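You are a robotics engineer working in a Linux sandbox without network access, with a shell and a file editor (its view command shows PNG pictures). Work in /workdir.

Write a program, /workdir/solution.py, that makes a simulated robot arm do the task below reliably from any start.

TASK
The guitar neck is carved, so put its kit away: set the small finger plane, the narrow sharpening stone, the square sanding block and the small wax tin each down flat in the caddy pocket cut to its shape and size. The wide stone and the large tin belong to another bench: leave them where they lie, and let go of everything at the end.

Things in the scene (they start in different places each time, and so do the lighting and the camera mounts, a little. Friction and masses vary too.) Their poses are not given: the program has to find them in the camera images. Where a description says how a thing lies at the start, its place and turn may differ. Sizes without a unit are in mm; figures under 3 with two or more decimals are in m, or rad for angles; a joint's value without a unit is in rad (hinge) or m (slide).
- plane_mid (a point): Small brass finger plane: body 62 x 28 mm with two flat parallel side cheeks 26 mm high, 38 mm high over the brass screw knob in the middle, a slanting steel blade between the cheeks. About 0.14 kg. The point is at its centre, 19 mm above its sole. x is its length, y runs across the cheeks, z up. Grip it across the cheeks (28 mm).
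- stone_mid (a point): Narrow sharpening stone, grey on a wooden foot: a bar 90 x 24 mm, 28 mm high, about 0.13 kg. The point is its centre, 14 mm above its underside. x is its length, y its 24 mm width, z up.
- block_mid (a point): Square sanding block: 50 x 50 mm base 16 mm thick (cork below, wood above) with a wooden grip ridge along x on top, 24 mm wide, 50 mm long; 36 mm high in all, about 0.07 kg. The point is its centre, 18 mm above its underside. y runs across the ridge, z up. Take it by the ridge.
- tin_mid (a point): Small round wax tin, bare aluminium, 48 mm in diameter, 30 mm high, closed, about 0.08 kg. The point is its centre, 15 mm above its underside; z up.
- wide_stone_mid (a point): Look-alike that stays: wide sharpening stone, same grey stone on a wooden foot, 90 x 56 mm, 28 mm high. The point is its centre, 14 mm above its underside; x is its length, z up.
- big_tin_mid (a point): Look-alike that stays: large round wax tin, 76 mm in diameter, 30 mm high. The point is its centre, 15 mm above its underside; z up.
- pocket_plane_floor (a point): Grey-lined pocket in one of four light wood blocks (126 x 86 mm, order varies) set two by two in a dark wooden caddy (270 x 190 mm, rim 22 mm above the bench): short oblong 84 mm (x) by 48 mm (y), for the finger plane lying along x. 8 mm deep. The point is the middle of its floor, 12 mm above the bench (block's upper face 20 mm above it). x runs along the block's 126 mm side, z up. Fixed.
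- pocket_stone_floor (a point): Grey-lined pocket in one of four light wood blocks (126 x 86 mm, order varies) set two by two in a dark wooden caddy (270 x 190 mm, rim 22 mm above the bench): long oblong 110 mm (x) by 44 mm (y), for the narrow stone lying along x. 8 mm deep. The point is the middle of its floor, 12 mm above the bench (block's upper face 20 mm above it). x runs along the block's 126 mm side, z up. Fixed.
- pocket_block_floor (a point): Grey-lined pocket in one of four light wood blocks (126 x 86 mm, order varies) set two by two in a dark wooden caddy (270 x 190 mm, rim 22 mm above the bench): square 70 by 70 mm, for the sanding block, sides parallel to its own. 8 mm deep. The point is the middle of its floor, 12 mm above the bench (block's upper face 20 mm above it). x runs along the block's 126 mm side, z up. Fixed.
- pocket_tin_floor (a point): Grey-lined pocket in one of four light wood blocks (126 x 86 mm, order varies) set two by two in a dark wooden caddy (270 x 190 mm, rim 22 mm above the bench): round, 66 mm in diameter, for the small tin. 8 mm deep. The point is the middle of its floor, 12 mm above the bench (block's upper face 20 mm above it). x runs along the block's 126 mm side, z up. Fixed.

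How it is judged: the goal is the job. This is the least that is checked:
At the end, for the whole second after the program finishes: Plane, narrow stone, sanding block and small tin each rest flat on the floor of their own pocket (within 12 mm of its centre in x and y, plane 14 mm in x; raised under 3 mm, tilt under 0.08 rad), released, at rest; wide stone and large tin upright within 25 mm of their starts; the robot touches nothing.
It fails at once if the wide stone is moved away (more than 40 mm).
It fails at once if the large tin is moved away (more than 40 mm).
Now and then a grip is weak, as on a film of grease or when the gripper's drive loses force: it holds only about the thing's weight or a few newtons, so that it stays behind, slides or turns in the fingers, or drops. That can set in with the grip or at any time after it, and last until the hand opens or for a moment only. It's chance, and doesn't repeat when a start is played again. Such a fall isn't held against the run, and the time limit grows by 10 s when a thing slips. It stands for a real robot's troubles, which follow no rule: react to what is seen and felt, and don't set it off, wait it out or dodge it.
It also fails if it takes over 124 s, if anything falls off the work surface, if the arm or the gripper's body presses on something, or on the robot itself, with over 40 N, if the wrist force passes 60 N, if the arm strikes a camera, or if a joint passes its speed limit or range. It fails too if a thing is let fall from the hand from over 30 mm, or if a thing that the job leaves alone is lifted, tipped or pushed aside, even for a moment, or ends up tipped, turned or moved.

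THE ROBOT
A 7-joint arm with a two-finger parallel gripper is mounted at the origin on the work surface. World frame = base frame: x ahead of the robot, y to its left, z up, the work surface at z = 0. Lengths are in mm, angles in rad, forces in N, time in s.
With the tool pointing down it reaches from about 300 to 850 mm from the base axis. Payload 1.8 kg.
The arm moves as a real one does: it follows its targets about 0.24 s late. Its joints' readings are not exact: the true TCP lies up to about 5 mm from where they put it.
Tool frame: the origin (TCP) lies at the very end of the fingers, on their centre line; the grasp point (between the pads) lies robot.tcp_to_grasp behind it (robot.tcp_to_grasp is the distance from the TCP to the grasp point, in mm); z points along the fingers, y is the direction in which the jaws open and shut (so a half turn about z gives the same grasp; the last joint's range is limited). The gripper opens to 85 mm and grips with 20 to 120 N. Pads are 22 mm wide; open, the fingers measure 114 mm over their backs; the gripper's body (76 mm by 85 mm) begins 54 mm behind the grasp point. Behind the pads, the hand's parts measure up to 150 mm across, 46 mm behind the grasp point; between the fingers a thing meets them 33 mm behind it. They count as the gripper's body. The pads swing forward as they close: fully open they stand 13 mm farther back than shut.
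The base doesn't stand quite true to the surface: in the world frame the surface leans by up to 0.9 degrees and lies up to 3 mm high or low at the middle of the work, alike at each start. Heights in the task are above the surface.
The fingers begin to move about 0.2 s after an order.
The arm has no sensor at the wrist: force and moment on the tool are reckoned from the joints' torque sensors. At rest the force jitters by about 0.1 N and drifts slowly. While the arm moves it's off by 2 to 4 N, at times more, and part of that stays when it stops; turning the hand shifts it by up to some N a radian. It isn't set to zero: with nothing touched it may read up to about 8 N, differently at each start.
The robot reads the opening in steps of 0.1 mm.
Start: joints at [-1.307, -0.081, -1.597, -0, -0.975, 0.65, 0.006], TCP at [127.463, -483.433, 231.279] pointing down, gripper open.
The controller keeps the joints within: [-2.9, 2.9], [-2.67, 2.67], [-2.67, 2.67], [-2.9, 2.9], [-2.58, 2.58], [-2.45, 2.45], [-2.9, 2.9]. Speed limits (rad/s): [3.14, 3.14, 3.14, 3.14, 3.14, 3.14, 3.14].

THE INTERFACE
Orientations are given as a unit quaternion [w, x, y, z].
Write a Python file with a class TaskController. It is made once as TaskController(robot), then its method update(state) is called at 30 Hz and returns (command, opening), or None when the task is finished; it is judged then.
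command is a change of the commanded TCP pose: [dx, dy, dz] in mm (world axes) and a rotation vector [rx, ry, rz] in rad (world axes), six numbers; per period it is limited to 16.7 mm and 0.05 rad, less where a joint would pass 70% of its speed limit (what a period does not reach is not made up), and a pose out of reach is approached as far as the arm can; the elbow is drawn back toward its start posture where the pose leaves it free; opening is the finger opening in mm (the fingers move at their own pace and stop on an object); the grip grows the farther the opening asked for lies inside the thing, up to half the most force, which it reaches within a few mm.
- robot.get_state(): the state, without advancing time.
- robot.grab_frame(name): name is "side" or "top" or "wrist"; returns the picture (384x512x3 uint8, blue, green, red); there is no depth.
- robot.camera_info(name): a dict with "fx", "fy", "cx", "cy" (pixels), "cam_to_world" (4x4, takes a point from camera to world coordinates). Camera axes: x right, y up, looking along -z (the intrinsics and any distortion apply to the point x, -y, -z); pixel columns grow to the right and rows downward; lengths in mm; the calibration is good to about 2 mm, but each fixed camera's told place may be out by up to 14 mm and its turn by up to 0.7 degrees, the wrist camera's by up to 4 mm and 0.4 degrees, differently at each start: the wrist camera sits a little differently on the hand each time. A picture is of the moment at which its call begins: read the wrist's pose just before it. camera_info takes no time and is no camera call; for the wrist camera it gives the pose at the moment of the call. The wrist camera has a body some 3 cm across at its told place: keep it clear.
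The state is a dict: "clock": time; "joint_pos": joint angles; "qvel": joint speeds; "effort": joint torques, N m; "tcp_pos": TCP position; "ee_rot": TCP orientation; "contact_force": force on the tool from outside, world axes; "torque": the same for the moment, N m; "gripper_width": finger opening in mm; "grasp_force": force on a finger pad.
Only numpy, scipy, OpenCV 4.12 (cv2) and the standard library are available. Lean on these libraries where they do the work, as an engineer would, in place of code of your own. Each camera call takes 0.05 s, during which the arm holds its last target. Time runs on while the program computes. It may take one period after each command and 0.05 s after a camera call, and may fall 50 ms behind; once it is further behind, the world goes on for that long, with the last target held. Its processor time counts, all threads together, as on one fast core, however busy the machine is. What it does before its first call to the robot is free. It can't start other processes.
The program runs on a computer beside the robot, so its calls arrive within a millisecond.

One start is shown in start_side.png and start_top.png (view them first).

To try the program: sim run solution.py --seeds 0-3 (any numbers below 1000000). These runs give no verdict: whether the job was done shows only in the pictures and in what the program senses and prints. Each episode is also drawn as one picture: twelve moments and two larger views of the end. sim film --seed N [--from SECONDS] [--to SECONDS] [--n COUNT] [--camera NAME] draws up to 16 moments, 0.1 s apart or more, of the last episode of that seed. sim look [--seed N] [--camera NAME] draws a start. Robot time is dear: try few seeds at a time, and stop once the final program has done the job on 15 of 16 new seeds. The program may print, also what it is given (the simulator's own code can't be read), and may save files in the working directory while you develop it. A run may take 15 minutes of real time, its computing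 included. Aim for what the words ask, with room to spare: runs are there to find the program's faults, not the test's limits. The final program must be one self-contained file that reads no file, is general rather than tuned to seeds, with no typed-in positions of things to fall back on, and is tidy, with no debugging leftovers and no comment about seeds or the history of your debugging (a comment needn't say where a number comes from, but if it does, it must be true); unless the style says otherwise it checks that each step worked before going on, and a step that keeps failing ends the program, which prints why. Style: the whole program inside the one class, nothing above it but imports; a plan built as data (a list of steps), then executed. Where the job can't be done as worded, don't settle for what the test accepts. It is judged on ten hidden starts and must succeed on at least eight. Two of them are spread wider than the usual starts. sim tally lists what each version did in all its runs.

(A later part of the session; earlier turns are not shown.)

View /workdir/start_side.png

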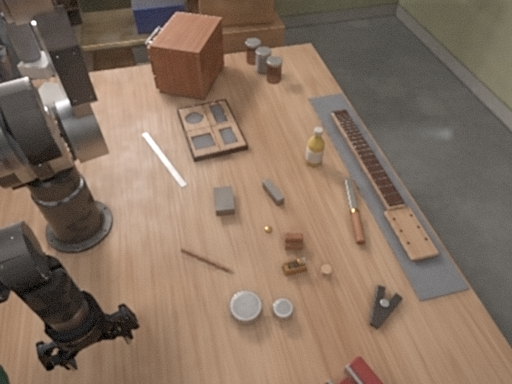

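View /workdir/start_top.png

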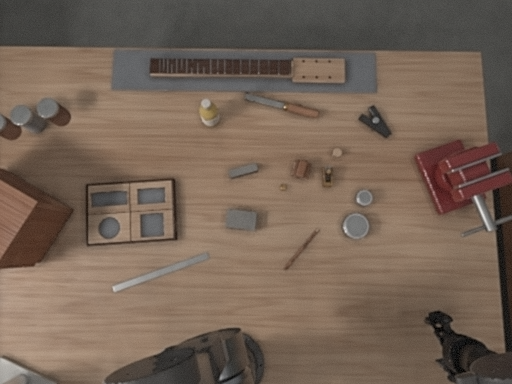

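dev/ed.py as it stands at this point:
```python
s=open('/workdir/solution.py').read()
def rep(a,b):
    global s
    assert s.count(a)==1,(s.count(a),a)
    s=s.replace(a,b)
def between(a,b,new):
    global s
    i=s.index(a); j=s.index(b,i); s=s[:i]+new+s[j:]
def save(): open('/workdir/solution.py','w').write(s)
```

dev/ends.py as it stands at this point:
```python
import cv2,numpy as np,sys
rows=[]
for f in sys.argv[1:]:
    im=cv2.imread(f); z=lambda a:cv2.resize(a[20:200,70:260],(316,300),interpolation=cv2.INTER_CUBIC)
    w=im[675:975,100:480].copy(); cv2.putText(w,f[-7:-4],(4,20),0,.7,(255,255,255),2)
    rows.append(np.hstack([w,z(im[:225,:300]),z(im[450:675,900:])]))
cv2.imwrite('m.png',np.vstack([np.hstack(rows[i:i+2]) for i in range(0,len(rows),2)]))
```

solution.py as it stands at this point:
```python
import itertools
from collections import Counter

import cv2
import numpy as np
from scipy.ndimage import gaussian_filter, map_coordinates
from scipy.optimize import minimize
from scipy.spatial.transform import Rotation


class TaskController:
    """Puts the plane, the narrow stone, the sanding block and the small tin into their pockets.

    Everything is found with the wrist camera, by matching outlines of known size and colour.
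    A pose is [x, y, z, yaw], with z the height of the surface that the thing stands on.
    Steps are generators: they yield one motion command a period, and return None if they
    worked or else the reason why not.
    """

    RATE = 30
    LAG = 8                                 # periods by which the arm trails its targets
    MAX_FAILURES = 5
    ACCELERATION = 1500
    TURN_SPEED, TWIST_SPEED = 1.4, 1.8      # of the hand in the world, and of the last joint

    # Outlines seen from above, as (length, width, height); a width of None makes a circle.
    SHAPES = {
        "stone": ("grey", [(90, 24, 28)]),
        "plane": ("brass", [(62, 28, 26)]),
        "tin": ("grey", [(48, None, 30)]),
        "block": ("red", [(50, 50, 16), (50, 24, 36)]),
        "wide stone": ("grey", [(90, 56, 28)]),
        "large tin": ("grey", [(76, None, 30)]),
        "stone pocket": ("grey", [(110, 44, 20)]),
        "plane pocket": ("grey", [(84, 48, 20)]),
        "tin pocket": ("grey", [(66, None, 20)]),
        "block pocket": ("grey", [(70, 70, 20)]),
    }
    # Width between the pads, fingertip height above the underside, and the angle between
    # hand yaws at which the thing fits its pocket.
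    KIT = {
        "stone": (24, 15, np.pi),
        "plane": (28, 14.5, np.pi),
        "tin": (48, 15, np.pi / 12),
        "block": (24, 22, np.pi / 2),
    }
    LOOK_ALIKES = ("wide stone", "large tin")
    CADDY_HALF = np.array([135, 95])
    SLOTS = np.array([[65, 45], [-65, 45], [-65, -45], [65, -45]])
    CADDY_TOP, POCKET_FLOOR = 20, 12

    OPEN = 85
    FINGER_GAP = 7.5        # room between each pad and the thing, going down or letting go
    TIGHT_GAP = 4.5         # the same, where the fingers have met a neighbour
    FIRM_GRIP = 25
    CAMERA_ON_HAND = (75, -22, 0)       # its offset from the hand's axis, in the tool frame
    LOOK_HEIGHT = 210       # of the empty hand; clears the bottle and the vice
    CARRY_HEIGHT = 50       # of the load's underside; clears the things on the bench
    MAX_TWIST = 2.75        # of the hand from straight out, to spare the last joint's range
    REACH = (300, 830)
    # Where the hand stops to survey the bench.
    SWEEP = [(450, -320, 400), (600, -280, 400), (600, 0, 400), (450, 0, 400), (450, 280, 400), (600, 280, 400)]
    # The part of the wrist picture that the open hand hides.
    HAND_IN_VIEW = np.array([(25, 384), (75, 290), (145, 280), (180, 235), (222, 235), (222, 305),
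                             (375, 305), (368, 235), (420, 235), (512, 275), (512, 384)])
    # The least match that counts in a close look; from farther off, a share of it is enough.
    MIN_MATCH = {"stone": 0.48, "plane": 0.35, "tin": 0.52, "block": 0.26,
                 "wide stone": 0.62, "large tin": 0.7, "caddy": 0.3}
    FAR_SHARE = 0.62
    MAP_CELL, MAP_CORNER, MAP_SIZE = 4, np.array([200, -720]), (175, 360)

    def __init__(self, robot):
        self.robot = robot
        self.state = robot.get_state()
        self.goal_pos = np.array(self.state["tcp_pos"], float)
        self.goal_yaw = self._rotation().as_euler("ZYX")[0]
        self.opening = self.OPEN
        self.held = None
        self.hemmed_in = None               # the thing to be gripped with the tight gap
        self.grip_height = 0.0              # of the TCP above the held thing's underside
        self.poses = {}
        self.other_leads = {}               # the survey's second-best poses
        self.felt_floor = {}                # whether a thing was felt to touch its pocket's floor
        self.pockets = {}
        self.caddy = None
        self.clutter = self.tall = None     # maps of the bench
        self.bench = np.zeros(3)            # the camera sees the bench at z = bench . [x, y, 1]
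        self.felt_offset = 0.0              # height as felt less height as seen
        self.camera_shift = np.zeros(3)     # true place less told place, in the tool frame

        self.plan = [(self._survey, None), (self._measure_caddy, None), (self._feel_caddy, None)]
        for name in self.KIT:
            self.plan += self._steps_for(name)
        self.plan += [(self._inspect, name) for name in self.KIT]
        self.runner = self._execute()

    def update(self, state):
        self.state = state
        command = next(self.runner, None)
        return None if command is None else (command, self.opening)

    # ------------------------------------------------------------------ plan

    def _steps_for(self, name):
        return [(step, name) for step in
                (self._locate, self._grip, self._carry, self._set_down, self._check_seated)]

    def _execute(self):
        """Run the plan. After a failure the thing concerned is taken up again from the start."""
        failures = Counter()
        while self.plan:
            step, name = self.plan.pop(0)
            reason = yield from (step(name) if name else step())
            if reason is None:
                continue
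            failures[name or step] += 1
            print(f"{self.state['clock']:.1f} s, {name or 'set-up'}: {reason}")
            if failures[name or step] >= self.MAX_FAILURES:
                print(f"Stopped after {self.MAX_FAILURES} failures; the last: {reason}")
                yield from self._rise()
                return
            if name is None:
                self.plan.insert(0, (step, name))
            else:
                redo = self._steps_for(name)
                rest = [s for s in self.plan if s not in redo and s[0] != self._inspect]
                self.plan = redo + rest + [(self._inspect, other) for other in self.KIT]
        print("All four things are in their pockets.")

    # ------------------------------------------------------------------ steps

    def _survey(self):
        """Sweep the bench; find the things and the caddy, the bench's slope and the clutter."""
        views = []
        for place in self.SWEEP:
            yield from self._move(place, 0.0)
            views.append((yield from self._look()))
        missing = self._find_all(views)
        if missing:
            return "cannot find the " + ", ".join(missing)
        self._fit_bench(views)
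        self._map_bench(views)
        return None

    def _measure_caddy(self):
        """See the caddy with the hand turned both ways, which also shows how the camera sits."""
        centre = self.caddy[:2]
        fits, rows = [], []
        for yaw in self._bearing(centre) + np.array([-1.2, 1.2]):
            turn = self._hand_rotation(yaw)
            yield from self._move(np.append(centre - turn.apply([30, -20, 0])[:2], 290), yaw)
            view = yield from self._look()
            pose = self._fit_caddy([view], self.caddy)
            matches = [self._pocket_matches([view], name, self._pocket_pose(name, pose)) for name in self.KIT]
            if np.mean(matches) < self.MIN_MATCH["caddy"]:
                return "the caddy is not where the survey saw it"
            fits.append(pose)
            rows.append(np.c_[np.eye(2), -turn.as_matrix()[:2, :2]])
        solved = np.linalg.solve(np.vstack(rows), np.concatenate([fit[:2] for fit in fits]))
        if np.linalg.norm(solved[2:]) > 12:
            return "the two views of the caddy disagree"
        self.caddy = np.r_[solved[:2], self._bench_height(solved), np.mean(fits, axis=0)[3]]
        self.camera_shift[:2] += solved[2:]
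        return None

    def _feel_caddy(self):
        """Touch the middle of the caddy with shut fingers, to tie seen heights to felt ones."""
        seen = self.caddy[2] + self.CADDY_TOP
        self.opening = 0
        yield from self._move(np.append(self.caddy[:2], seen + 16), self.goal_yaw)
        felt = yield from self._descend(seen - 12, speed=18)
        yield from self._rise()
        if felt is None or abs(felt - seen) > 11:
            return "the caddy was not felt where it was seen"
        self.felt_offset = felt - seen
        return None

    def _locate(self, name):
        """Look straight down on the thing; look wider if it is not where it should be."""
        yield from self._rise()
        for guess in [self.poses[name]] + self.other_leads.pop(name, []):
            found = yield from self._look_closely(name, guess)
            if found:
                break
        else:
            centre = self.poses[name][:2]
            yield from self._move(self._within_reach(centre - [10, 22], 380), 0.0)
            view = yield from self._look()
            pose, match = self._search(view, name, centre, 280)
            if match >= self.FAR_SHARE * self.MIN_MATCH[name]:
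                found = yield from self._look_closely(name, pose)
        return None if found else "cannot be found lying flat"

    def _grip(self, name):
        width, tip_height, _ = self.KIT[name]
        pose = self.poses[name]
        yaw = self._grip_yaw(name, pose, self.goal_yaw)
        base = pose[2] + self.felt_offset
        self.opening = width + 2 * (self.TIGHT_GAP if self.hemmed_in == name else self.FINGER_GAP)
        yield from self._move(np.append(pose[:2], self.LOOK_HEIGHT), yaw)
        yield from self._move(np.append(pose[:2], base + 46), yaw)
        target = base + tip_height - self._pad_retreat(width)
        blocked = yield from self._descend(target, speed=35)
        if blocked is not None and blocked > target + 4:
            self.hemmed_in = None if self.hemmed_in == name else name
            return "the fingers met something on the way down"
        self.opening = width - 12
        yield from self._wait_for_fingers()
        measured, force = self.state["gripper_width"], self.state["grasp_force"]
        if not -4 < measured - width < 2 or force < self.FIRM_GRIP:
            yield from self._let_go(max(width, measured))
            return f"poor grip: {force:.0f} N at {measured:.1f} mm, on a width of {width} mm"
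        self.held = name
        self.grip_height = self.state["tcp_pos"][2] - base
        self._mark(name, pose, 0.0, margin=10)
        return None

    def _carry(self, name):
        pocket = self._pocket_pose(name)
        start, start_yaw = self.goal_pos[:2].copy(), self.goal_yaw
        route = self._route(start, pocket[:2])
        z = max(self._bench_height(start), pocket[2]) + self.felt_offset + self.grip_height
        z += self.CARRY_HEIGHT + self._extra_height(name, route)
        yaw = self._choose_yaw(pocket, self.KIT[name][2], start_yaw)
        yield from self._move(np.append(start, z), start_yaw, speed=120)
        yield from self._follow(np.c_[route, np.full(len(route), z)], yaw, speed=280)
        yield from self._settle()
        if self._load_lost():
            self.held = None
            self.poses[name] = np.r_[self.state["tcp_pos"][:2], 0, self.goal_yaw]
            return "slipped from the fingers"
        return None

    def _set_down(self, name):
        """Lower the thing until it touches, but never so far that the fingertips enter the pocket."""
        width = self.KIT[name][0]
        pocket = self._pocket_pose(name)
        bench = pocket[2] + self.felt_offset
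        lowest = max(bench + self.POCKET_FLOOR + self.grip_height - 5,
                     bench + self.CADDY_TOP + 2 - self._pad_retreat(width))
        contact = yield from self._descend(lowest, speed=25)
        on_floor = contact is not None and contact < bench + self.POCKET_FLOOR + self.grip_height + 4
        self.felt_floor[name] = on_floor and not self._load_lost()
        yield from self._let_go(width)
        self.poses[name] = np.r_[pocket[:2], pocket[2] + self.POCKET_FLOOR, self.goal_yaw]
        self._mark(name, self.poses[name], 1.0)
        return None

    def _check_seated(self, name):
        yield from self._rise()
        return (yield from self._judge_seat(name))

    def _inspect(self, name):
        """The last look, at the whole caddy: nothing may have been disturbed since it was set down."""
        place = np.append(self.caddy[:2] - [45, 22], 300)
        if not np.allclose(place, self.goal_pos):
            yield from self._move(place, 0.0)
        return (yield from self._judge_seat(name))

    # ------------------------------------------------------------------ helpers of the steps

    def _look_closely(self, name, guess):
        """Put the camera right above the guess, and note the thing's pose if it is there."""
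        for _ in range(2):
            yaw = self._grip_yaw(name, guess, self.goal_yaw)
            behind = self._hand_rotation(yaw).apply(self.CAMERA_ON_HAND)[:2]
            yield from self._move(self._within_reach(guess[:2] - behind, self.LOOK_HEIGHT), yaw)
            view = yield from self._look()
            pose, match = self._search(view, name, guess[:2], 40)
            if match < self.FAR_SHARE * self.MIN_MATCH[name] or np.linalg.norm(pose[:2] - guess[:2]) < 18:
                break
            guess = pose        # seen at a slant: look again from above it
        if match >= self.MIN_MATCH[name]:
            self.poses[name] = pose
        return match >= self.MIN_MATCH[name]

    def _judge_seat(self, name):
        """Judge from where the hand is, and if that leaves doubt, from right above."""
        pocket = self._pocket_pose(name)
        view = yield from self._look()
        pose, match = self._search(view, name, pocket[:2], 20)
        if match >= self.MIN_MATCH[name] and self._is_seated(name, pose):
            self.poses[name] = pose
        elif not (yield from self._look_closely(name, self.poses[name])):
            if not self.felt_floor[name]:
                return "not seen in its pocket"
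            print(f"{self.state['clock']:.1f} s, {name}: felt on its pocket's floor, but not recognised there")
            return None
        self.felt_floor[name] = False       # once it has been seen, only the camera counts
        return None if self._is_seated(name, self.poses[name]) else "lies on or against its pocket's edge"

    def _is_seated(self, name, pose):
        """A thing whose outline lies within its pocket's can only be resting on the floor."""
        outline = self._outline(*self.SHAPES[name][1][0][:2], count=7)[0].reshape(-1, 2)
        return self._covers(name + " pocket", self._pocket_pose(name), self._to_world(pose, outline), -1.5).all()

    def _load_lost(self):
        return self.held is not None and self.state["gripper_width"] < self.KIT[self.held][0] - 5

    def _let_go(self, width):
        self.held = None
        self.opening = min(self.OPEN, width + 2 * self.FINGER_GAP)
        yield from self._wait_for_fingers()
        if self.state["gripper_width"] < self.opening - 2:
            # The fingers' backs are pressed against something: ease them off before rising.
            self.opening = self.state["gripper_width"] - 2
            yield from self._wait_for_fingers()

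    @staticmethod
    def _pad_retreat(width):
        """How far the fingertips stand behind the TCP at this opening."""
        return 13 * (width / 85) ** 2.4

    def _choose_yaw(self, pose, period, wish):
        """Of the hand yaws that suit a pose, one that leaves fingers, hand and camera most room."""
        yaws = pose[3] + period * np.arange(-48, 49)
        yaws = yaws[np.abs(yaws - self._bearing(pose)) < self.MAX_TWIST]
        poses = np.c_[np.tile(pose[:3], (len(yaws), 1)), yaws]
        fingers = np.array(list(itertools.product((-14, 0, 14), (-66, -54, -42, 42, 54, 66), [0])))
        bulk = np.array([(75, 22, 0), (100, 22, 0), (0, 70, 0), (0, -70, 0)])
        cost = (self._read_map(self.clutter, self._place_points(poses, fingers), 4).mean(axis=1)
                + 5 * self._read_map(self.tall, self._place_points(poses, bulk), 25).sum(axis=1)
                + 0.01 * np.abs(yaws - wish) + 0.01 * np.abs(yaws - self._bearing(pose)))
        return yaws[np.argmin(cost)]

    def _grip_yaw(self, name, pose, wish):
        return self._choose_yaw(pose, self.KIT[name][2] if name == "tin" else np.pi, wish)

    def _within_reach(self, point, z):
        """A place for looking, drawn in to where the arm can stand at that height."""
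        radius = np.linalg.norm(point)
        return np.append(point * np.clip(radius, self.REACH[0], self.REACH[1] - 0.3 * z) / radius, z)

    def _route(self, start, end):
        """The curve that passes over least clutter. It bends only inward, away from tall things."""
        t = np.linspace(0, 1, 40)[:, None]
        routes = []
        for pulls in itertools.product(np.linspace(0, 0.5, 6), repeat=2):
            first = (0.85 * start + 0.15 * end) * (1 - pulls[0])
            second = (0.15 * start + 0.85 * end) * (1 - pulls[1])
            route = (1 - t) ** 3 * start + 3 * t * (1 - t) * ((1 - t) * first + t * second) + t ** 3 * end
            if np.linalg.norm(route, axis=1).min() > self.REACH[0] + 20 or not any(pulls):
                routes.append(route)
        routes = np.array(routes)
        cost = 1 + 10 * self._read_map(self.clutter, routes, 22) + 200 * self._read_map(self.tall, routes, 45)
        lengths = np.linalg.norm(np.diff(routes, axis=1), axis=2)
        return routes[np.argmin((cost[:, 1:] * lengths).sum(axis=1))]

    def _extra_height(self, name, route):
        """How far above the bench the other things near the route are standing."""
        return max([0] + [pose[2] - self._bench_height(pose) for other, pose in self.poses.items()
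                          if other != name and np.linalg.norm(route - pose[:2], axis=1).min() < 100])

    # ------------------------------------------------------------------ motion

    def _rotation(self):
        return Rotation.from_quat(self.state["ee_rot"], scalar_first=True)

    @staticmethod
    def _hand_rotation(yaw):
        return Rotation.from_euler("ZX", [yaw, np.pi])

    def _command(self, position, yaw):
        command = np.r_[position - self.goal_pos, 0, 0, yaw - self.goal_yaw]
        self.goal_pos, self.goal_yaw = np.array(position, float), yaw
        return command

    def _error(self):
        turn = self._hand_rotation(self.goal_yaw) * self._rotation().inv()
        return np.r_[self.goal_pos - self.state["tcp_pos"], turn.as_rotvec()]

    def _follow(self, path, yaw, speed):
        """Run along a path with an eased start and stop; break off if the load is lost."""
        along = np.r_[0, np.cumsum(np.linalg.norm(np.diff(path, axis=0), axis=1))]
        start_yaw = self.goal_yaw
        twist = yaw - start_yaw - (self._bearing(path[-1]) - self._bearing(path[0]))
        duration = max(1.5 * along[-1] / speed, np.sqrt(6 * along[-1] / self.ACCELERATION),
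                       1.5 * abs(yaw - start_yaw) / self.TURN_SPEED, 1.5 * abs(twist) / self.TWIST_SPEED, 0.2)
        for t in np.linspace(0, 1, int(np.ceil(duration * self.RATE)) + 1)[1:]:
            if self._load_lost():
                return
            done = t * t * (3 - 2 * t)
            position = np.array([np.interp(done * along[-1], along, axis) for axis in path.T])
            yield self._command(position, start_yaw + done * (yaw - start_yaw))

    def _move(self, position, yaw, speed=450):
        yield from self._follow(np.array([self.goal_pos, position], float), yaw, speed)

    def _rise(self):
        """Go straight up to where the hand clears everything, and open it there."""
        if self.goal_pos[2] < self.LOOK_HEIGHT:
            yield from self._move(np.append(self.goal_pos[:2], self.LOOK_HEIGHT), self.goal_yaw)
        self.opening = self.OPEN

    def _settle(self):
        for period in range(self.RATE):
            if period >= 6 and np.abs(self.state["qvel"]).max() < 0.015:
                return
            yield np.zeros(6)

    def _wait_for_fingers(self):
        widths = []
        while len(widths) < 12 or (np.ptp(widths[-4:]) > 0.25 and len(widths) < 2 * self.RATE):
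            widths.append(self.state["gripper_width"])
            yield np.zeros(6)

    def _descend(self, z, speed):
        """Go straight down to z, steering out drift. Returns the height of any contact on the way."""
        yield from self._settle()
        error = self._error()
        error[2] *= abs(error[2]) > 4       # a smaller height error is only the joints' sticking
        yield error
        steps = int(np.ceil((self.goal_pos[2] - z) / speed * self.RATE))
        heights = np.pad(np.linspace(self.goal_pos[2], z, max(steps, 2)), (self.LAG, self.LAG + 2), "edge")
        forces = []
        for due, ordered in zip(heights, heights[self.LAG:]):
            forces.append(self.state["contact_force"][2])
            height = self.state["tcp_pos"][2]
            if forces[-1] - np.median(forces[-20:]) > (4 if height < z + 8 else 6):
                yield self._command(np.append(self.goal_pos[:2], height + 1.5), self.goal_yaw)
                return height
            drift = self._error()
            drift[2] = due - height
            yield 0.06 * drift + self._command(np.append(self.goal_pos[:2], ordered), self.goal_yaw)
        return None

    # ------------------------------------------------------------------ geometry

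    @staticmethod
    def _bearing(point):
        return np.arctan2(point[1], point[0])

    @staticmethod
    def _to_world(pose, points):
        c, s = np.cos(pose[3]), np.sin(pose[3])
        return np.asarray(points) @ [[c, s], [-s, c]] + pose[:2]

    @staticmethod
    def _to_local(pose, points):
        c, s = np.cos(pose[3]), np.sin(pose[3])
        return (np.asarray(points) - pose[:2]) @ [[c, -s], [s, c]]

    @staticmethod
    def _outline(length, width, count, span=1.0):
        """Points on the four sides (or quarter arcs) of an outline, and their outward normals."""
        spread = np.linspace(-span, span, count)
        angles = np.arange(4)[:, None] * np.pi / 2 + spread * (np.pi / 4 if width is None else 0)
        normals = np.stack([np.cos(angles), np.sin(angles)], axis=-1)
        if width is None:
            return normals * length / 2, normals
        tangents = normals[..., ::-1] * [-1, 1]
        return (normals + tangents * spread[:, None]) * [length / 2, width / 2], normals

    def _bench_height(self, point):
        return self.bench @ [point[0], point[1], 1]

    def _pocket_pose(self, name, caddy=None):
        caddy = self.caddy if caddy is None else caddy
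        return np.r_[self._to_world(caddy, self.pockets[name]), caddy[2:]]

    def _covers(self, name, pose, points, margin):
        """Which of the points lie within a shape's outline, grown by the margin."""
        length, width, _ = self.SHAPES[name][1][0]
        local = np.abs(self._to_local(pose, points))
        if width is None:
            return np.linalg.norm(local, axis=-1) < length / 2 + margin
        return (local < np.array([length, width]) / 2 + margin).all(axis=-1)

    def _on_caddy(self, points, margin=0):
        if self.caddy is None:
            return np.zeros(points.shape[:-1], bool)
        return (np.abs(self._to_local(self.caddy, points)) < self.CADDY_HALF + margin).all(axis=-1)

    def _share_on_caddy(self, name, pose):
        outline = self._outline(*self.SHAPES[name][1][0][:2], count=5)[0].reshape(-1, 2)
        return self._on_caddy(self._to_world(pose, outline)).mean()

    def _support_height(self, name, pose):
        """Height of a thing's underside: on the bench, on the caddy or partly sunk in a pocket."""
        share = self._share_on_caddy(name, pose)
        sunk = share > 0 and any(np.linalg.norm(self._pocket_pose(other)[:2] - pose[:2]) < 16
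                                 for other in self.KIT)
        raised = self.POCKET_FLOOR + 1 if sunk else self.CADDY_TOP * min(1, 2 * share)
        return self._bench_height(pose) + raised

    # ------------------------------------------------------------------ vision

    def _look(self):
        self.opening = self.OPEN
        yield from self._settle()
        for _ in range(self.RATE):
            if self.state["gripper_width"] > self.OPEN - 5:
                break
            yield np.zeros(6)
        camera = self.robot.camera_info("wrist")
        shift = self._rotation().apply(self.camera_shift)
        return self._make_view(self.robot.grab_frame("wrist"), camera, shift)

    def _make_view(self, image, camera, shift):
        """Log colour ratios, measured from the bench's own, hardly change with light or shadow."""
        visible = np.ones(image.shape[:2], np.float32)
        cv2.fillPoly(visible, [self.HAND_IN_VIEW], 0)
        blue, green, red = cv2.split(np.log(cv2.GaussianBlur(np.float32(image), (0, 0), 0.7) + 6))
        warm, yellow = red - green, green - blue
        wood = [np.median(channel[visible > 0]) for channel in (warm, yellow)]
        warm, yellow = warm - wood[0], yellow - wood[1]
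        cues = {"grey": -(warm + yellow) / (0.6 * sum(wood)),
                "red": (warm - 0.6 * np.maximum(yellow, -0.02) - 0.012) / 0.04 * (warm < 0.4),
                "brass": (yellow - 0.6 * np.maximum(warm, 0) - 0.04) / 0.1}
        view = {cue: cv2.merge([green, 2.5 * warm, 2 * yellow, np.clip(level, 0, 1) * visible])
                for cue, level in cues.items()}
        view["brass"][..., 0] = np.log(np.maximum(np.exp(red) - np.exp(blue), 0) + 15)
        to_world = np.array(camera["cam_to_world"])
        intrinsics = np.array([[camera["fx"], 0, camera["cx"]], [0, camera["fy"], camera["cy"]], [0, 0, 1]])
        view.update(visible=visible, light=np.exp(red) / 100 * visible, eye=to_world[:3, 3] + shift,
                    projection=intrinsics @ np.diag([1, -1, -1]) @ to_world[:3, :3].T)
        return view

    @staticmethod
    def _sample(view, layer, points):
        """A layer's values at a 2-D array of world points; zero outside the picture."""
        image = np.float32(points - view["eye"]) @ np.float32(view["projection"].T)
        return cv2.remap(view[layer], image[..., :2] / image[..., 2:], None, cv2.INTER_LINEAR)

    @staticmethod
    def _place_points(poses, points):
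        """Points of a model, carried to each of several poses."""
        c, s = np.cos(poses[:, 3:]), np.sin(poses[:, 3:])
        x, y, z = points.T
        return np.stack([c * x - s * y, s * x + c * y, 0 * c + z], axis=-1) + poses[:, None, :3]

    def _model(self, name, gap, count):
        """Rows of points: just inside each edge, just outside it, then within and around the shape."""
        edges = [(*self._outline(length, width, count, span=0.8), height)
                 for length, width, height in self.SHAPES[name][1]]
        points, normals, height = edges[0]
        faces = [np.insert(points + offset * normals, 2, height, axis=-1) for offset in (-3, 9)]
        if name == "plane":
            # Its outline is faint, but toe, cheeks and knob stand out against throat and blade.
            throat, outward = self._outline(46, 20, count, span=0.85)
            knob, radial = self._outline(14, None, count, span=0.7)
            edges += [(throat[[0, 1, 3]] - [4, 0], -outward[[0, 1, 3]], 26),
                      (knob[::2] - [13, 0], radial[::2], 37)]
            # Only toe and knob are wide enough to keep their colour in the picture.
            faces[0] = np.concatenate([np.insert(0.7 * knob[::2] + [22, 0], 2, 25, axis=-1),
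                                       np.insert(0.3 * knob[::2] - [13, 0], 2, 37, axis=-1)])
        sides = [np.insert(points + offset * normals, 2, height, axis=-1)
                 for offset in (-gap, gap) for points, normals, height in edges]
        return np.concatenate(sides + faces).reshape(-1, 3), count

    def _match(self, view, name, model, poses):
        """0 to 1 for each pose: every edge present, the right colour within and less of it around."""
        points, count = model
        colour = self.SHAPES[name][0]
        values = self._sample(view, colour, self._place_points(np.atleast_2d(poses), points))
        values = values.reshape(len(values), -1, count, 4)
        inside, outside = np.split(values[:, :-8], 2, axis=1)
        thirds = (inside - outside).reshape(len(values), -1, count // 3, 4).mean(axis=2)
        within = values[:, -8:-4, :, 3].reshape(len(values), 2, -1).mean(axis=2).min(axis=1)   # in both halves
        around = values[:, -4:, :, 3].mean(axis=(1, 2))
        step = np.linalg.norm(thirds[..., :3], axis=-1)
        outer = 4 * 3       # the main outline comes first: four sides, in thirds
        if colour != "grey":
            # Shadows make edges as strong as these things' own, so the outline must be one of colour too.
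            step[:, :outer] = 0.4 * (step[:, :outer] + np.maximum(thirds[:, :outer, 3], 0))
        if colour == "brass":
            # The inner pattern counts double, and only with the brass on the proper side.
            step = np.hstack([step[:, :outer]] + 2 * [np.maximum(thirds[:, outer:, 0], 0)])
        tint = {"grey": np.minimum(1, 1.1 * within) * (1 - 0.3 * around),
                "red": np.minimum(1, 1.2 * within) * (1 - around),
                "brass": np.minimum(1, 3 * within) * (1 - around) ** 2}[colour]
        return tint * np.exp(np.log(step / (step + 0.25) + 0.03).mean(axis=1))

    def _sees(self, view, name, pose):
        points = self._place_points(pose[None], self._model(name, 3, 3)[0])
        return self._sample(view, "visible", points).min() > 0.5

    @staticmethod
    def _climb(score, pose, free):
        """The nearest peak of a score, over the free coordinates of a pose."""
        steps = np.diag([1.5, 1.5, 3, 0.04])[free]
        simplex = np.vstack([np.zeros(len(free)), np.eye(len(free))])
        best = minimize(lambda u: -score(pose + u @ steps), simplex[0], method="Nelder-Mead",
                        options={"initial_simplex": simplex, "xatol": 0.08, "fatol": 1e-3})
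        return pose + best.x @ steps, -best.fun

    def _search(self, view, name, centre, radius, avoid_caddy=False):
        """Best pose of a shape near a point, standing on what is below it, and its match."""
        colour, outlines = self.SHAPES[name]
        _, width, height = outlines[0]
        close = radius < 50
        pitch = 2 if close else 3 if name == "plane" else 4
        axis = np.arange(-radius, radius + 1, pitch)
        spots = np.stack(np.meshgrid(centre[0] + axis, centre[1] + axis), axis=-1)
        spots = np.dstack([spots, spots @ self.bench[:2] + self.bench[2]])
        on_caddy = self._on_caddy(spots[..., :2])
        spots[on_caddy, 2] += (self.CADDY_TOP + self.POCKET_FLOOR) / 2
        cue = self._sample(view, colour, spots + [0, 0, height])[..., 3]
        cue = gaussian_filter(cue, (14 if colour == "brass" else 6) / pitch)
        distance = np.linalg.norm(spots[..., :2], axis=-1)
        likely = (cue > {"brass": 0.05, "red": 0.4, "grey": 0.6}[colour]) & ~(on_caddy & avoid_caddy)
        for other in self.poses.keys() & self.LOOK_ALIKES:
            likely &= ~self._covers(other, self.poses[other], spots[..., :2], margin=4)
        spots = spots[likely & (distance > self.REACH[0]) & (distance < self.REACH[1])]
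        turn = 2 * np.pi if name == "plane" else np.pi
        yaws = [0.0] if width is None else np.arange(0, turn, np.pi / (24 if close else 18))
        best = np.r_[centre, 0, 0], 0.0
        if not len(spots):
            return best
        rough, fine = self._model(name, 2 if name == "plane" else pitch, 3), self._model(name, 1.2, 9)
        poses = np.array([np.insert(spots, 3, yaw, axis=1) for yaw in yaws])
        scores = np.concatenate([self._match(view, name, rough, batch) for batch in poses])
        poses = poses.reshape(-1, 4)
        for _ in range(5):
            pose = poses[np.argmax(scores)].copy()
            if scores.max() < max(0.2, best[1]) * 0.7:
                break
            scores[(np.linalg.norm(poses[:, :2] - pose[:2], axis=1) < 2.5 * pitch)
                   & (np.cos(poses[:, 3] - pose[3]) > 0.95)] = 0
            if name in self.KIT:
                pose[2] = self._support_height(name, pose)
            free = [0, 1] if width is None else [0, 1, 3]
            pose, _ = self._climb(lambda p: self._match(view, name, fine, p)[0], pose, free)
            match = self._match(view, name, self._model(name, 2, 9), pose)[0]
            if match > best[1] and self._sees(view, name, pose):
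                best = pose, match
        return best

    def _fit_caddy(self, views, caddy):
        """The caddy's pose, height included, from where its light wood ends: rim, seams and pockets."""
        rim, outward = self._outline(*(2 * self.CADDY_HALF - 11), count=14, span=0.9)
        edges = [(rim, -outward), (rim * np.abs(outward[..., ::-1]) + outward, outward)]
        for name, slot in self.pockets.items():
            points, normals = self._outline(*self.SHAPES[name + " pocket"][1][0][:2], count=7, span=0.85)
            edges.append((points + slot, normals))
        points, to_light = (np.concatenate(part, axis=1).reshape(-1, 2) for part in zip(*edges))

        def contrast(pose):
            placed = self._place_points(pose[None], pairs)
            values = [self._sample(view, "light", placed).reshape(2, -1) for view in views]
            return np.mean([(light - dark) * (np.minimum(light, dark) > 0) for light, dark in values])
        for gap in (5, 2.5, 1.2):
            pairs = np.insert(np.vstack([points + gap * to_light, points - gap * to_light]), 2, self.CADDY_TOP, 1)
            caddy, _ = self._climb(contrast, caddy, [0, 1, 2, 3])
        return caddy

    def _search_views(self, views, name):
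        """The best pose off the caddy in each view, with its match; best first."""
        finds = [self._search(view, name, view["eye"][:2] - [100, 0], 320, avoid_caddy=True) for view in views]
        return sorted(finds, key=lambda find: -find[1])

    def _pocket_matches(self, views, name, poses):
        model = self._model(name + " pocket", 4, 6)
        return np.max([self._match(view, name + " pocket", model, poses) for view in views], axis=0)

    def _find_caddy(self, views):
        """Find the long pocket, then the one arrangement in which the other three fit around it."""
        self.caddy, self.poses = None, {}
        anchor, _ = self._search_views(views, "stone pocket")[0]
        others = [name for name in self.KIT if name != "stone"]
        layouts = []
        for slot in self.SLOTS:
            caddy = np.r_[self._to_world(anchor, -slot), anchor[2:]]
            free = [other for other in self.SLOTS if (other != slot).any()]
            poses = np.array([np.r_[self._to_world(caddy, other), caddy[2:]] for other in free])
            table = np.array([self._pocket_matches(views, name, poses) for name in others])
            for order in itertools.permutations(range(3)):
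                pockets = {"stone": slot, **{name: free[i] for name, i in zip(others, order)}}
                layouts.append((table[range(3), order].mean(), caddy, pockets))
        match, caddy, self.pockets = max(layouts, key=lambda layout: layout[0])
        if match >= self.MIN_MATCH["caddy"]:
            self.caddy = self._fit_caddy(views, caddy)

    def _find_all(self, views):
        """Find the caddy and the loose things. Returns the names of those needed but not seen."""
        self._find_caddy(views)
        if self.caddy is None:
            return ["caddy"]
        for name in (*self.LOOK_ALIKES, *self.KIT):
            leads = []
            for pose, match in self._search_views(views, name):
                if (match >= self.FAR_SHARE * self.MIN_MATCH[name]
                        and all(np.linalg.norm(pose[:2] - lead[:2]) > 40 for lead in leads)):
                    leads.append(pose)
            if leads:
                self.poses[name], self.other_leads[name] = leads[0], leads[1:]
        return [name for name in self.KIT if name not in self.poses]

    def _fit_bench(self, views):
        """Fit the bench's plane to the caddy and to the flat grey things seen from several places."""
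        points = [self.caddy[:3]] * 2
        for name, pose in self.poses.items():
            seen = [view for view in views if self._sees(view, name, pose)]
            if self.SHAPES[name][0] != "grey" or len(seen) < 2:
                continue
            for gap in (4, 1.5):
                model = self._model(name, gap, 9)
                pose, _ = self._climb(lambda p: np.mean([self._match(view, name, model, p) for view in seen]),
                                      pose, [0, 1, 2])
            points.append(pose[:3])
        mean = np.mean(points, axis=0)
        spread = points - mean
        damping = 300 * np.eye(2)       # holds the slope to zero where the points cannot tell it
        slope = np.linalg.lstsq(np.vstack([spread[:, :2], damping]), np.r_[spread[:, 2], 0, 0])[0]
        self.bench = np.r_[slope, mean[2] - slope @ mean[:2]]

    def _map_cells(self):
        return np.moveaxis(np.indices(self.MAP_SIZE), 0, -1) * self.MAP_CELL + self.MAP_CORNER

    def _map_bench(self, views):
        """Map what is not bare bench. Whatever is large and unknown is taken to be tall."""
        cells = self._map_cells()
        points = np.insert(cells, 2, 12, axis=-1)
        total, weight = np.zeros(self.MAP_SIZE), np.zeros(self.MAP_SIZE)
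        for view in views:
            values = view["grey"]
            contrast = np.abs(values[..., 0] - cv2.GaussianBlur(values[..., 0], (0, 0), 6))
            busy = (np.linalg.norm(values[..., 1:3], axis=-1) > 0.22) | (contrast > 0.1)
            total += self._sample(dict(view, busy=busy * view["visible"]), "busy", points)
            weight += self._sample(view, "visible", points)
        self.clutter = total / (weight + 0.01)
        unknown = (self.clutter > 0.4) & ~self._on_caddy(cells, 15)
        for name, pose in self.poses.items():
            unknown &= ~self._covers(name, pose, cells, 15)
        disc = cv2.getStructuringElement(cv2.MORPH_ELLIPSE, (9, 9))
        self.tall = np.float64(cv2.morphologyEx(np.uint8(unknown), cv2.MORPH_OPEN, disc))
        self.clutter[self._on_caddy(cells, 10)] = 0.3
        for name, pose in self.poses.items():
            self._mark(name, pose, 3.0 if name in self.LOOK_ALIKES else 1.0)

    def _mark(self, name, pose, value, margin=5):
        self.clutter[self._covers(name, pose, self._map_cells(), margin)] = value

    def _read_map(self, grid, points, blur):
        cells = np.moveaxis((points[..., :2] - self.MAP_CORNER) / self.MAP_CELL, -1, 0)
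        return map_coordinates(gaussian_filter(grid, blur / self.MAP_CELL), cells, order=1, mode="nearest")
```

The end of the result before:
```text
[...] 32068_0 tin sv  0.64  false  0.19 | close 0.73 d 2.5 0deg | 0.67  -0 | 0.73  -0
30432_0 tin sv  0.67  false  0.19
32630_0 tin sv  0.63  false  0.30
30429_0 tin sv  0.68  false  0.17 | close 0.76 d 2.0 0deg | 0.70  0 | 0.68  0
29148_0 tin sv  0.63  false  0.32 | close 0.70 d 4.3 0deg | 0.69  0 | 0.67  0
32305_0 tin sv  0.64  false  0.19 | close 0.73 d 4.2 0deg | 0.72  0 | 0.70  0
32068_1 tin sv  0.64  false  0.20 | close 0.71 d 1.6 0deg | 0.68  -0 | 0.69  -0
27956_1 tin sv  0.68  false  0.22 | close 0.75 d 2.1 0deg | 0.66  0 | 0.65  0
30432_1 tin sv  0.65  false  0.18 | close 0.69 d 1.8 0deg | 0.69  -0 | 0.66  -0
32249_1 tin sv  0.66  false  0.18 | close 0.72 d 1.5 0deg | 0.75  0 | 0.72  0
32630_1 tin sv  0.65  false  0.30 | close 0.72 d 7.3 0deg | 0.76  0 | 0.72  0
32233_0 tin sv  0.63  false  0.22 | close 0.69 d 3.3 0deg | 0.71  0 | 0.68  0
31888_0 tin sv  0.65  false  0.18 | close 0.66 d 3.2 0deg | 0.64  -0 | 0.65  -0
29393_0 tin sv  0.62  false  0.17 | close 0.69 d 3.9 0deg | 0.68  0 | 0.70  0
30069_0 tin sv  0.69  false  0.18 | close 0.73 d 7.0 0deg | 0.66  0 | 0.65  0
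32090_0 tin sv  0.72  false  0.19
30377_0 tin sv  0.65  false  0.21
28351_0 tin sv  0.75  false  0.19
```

```bash
cd /workdir; cat > dev/e13.py <<'E'
from ed import *
rep('''        cue = gaussian_filter(cue, (14 if colour == "brass" else 6) / pitch)
''','''        if name == "plane":     # its middle is not brass, but its toe is near
            cue = maximum_filter(gaussian_filter(cue, 3 / pitch), 48 // pitch)
        else:
            cue = gaussian_filter(cue, 6 / pitch)
''')
rep('{"brass": 0.05, "red": 0.4, "grey": 0.6}[colour]','(0.6 if colour == "grey" else 0.4)')
rep('gaussian_filter, map_coordinates','gaussian_filter, map_coordinates, maximum_filter')
rep('"wide stone": 0.62, "large tin": 0.7','"wide stone": 0.7, "large tin": 0.8')
rep('FAR_SHARE = 0.62','FAR_SHARE = 0.55')
rep('''    # The least match that counts in a close look; from farther off, a share of it is enough.
''','''    # The least match that counts; in the survey and other far looks, a share of it is enough.
''')
save()
E
python3 dev/e13.py;  OMP_NUM_THREADS=1 python3 dev/bm.py plane | cut -c1-190;  sim run solution.py --seeds 108,109,115,215 | tee out.txt | grep -v drawn; python3 dev/ends.py $(grep drawn out.txt | awk '{print $NF}')
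```

View /workdir/m.png

```text
28745_0 plane sv [ 669.1 -136.8] 0.44 (1.21s) false [ 564.5 -240.1] 0.00 | close 0.60 d 3.0 0deg | 0.58 [ 0.9 -0.4] 1 | 0.39 [ 3.1 -2.9] 2
29888_0 plane sv [ 419.1 -125.5] 0.35 (2.19s) false [ 564.7 -240.1] 0.00 | close 0.62 d 4.0 -1deg | 0.61 [ 0.9 -1.1] -5 | 0.49 [ 0.8 -2.2] -6
31527_0 plane sv [536.8  90.7] 0.35 (1.62s) false [772.9  30.2] 0.19 | close 0.62 d 1.9 0deg | 0.57 [-0.1 -0.6] -3 | 0.62 [ 0.7 -1.9] -3
32249_0 plane sv [ 470.2 -200.1] 0.35 (2.42s) false [784.2  78.1] 0.17 | close 0.60 d 3.3 -1deg
27956_0 plane sv [546.4 -29.8] 0.32 (1.86s) false [768.2  18.2] 0.15 | close 0.59 d 2.8 -3deg | 0.56 [0.6 0.1] -0
32068_0 plane sv [ 515.7 -400.4] 0.35 (1.54s) false [770.2  11.2] 0.18 | close 0.62 d 0.4 -1deg | 0.61 [ 0.5 -1.7] -1 | 0.59 [ 0.6 -2.2] -1
30432_0 plane sv [519.   -8.8] 0.39 (1.89s) false [ 564.6 -240.1] 0.00
32630_0 plane sv [ 639.4 -141.6] 0.38 (1.82s) false [728.7  63.1] 0.20 | close 0.61 d 7.6 -0deg
30429_0 plane sv [703.5 -56.6] 0.38 (1.44s) false [743.7  47.3] 0.20 | close 0.58 d 3.1 -0deg | 0.57 [ 1.5 -1.3] -0 | 0.48 [ 2.5 -3.4] -1
29148_0 plane sv [ 350.8 -297.8] 0.25 (1.86s) false [775.7  -0.1] 0.19 | close 0.62 d 5.1 -2deg | 0.62 [ 2.3 -1.6] 0 | 0.60 [ 2.8 -1.9] 0 | 0.62 [ 4.9 -1.7] 1
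32305_0 plane sv [557.1 -64.5] 0.30 (1.37s) false [ 564.7 -240.1] 0.00 | close 0.60 d 2.4 2deg | 0.60 [ 1.  -1.3] -1 | 0.46 [ 0.6 -1.8] -2
32068_1 plane sv [ 513.1 -400.2] 0.40 (1.75s) false [764.9  17.3] 0.18 | close 0.58 d 2.0 2deg | 0.40 [ 1.6 -1.1] 1 | 0.44 [ 1.8 -1.9] -1
27956_1 plane sv [547.1 -28.4] 0.41 (2.60s) false [801.2  13.8] 0.19 | close 0.57 d 1.9 1deg | 0.42 [ 1.2 -1.8] 1 | 0.37 [ 0.5 -2.2] 4
30432_1 plane sv [518.6  -8.8] 0.39 (1.83s) false [ 423.6 -300.4] 0.00 | close 0.54 d 1.5 -0deg | 0.51 [ 0.2 -0.6] 4 | 0.51 [ 0.3 -0.5] 3 | 0.53 [ 4.3 -1.6] -2 | 0.36 [ 4.3 -2. ] -1
32249_1 plane sv [ 470.2 -199.8] 0.39 (3.31s) false [780.1  82.6] 0.18 | close 0.57 d 2.9 -2deg | 0.53 [ 0.5 -1.4] -2 | 0.41 [-0.3 -2.6] -4 | 0.55 [-0.  -0.9] -1 | 0.54 [ 5.1 -0.6] -1 | 0.38
32630_1 plane sv [ 639.2 -142.5] 0.39 (2.15s) false [718.   82.3] 0.19 | close 0.55 d 5.5 -0deg | 0.47 [ 2.1 -1.6] -0 | 0.48 [ 1.2 -1.1] 2
32233_0 plane sv [496.3  36.6] 0.45 (2.67s) false [761.3  13.1] 0.19 | close 0.61 d 2.3 3deg | 0.57 [-0.6 -1.2] 1 | 0.51 [-1.1 -1.7] 1
31888_0 plane sv [ 455.7 -186.3] 0.33 (1.78s) false [752.4 110.5] 0.18 | close 0.51 d 2.8 -6deg | 0.54 [-0.1 -2.1] -1 | 0.47 [-1.2 -2.2] -1 | 0.57 [-0.6 -1.9] -1
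29393_0 plane sv [ 433.5 -440.9] 0.28 (1.59s) false [784.7   4.5] 0.20 | close 0.52 d 1.9 5deg | 0.54 [ 2.3 -2. ] -1 | 0.38 [ 3.4 -2.8] -2 | 0.54 [ 1.9 -1.9] 0
30069_0 plane sv [ 539.8 -435.3] 0.31 (1.39s) false [775.1  67.3] 0.19 | close 0.52 d 8.4 -5deg | 0.56 [ 1.2 -1.4] -1 | 0.60 [ 1.1 -1.2] -1 | 0.49 [ 0.1 -1.7] -2 | 0.60 [ 1.1 -1.3] -2
32090_0 plane sv [ 485.2 -343.8] 0.32 (1.30s) false [721.1  87.2] 0.20 | close 0.53 d 5.0 8deg | 0.55 [ 2.4 -1.3] 1 | 0.55 [ 2.4 -1.3] 1
30377_0 plane sv [614.5 -77.7] 0.52 (2.03s) false [787.6  27.3] 0.20 | close 0.60 d 4.4 -4deg | 0.59 [ 1.1 -0.1] -5 | 0.64 [ 1.3 -0. ] -4
28351_0 plane sv [ 513.2 -324.4] 0.38 (1.71s) false [749.7  86.8] 0.20 | close 0.59 d 5.5 -1deg | 0.57 [ 0.3 -1.4] -2 | 0.58 [-0.5 -1.4] -2
seed 108: ran (79.28 s, 3.14 s of it while the program computed)
  peaks (forces smoothed over 0.04 s; joint_speed as a share of its limit): {'wrist_N': 23.17, 'joint_speed': 0.52}
  printed:
    All four things are in their pockets.
seed 109: ran (83.2 s, 3.5 s of it while the program computed)
  peaks (forces smoothed over 0.04 s; joint_speed as a share of its limit): {'wrist_N': 15.45, 'joint_speed': 0.6}
  printed:
    All four things are in their pockets.
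seed 115: ran (85.06 s, 3.52 s of it while the program computed)
  peaks (forces smoothed over 0.04 s; joint_speed as a share of its limit): {'wrist_N': 15.34, 'joint_speed': 0.45}
  printed:
    All four things are in their pockets.
seed 215: ran (80.79 s, 4.56 s of it while the program computed)
  peaks (forces smoothed over 0.04 s; joint_speed as a share of its limit): {'wrist_N': 10.9, 'joint_speed': 0.45}
  printed:
    All four things are in their pockets.
4 run
```

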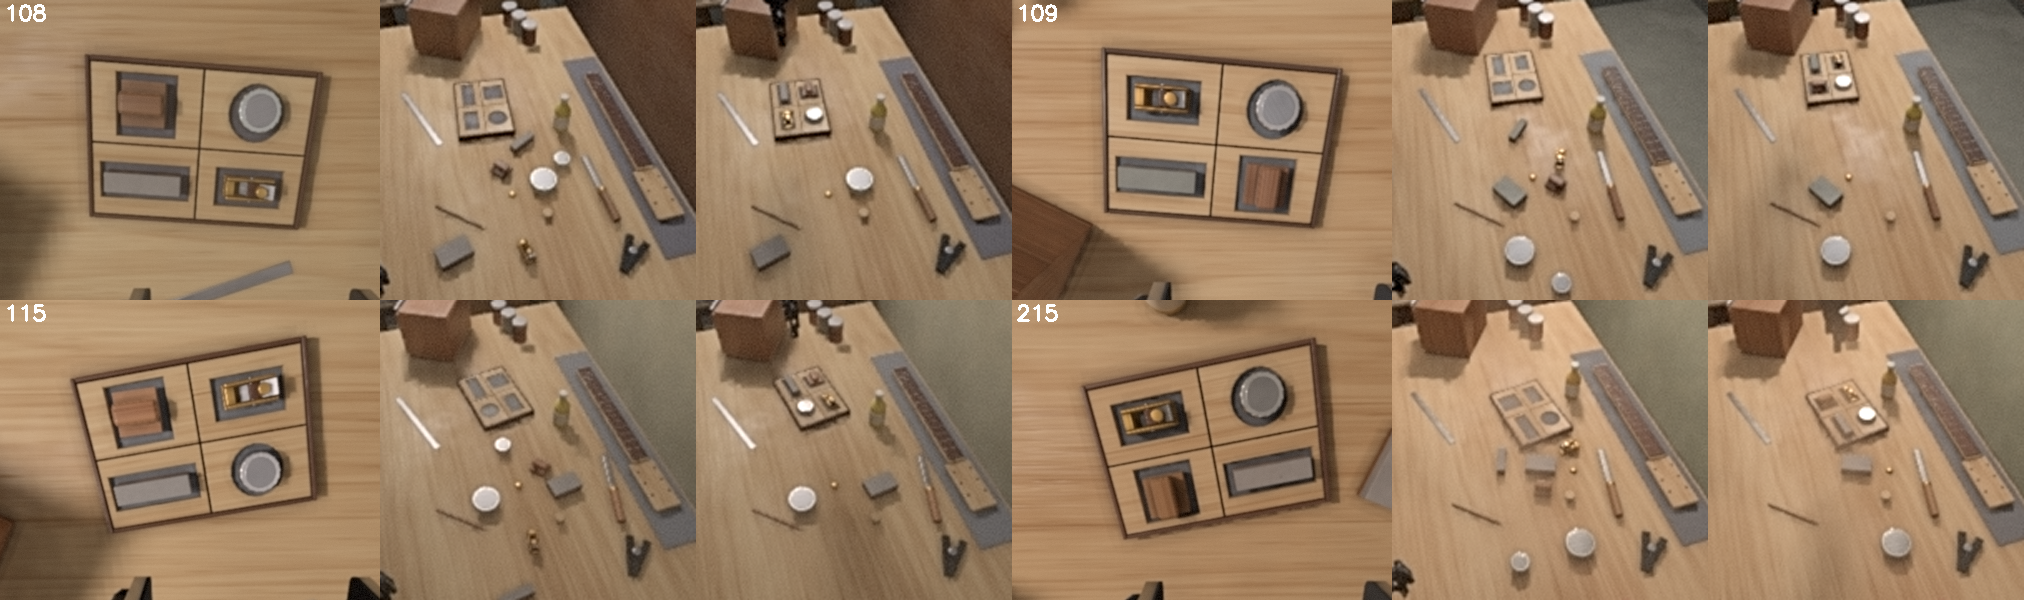

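```bash
cd /workdir; md5sum solution.py; sim run solution.py --seeds 300-307 | tee out.txt | grep -v drawn; python3 dev/ends.py $(grep drawn out.txt | awk '{print $NF}')
```

View /workdir/m.png

```text
d96032e533d956125ed13c0143fae529  solution.py
seed 300: ran (86.52 s, 3.85 s of it while the program computed)
  peaks (forces smoothed over 0.04 s; joint_speed as a share of its limit): {'wrist_N': 17.18, 'joint_speed': 0.57}
  printed:
    All four things are in their pockets.
seed 301: ran (86.81 s, 3.96 s of it while the program computed)
  peaks (forces smoothed over 0.04 s; joint_speed as a share of its limit): {'wrist_N': 14.23, 'joint_speed': 0.56}
  printed:
    All four things are in their pockets.
seed 302: ran (83.88 s, 4.53 s of it while the program computed)
  peaks (forces smoothed over 0.04 s; joint_speed as a share of its limit): {'wrist_N': 17.78, 'joint_speed': 0.5}
  printed:
    All four things are in their pockets.
seed 303: ran (83.59 s, 4.56 s of it while the program computed)
  peaks (forces smoothed over 0.04 s; joint_speed as a share of its limit): {'wrist_N': 11.36, 'joint_speed': 0.57}
  printed:
    All four things are in their pockets.
seed 304: ran (88.63 s, 4.38 s of it while the program computed)
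  peaks (forces smoothed over 0.04 s; joint_speed as a share of its limit): {'wrist_N': 19.53, 'joint_speed': 0.45}
  printed:
    29.1 s, stone: slipped from the fingers
    All four things are in their pockets.
seed 305: ran (82.78 s, 3.32 s of it while the program computed)
  peaks (forces smoothed over 0.04 s; joint_speed as a share of its limit): {'wrist_N': 16.96, 'joint_speed': 0.45}
  printed:
    All four things are in their pockets.
seed 306: ran (79.33 s, 3.43 s of it while the program computed)
  peaks (forces smoothed over 0.04 s; joint_speed as a share of its limit): {'wrist_N': 17.5, 'joint_speed': 0.47}
  printed:
    All four things are in their pockets.
seed 307: ran (87.7 s, 4.77 s of it while the program computed)
  peaks (forces smoothed over 0.04 s; joint_speed as a share of its limit): {'wrist_N': 13.72, 'joint_speed': 0.55}
  printed:
    All four things are in their pockets.
8 run
```

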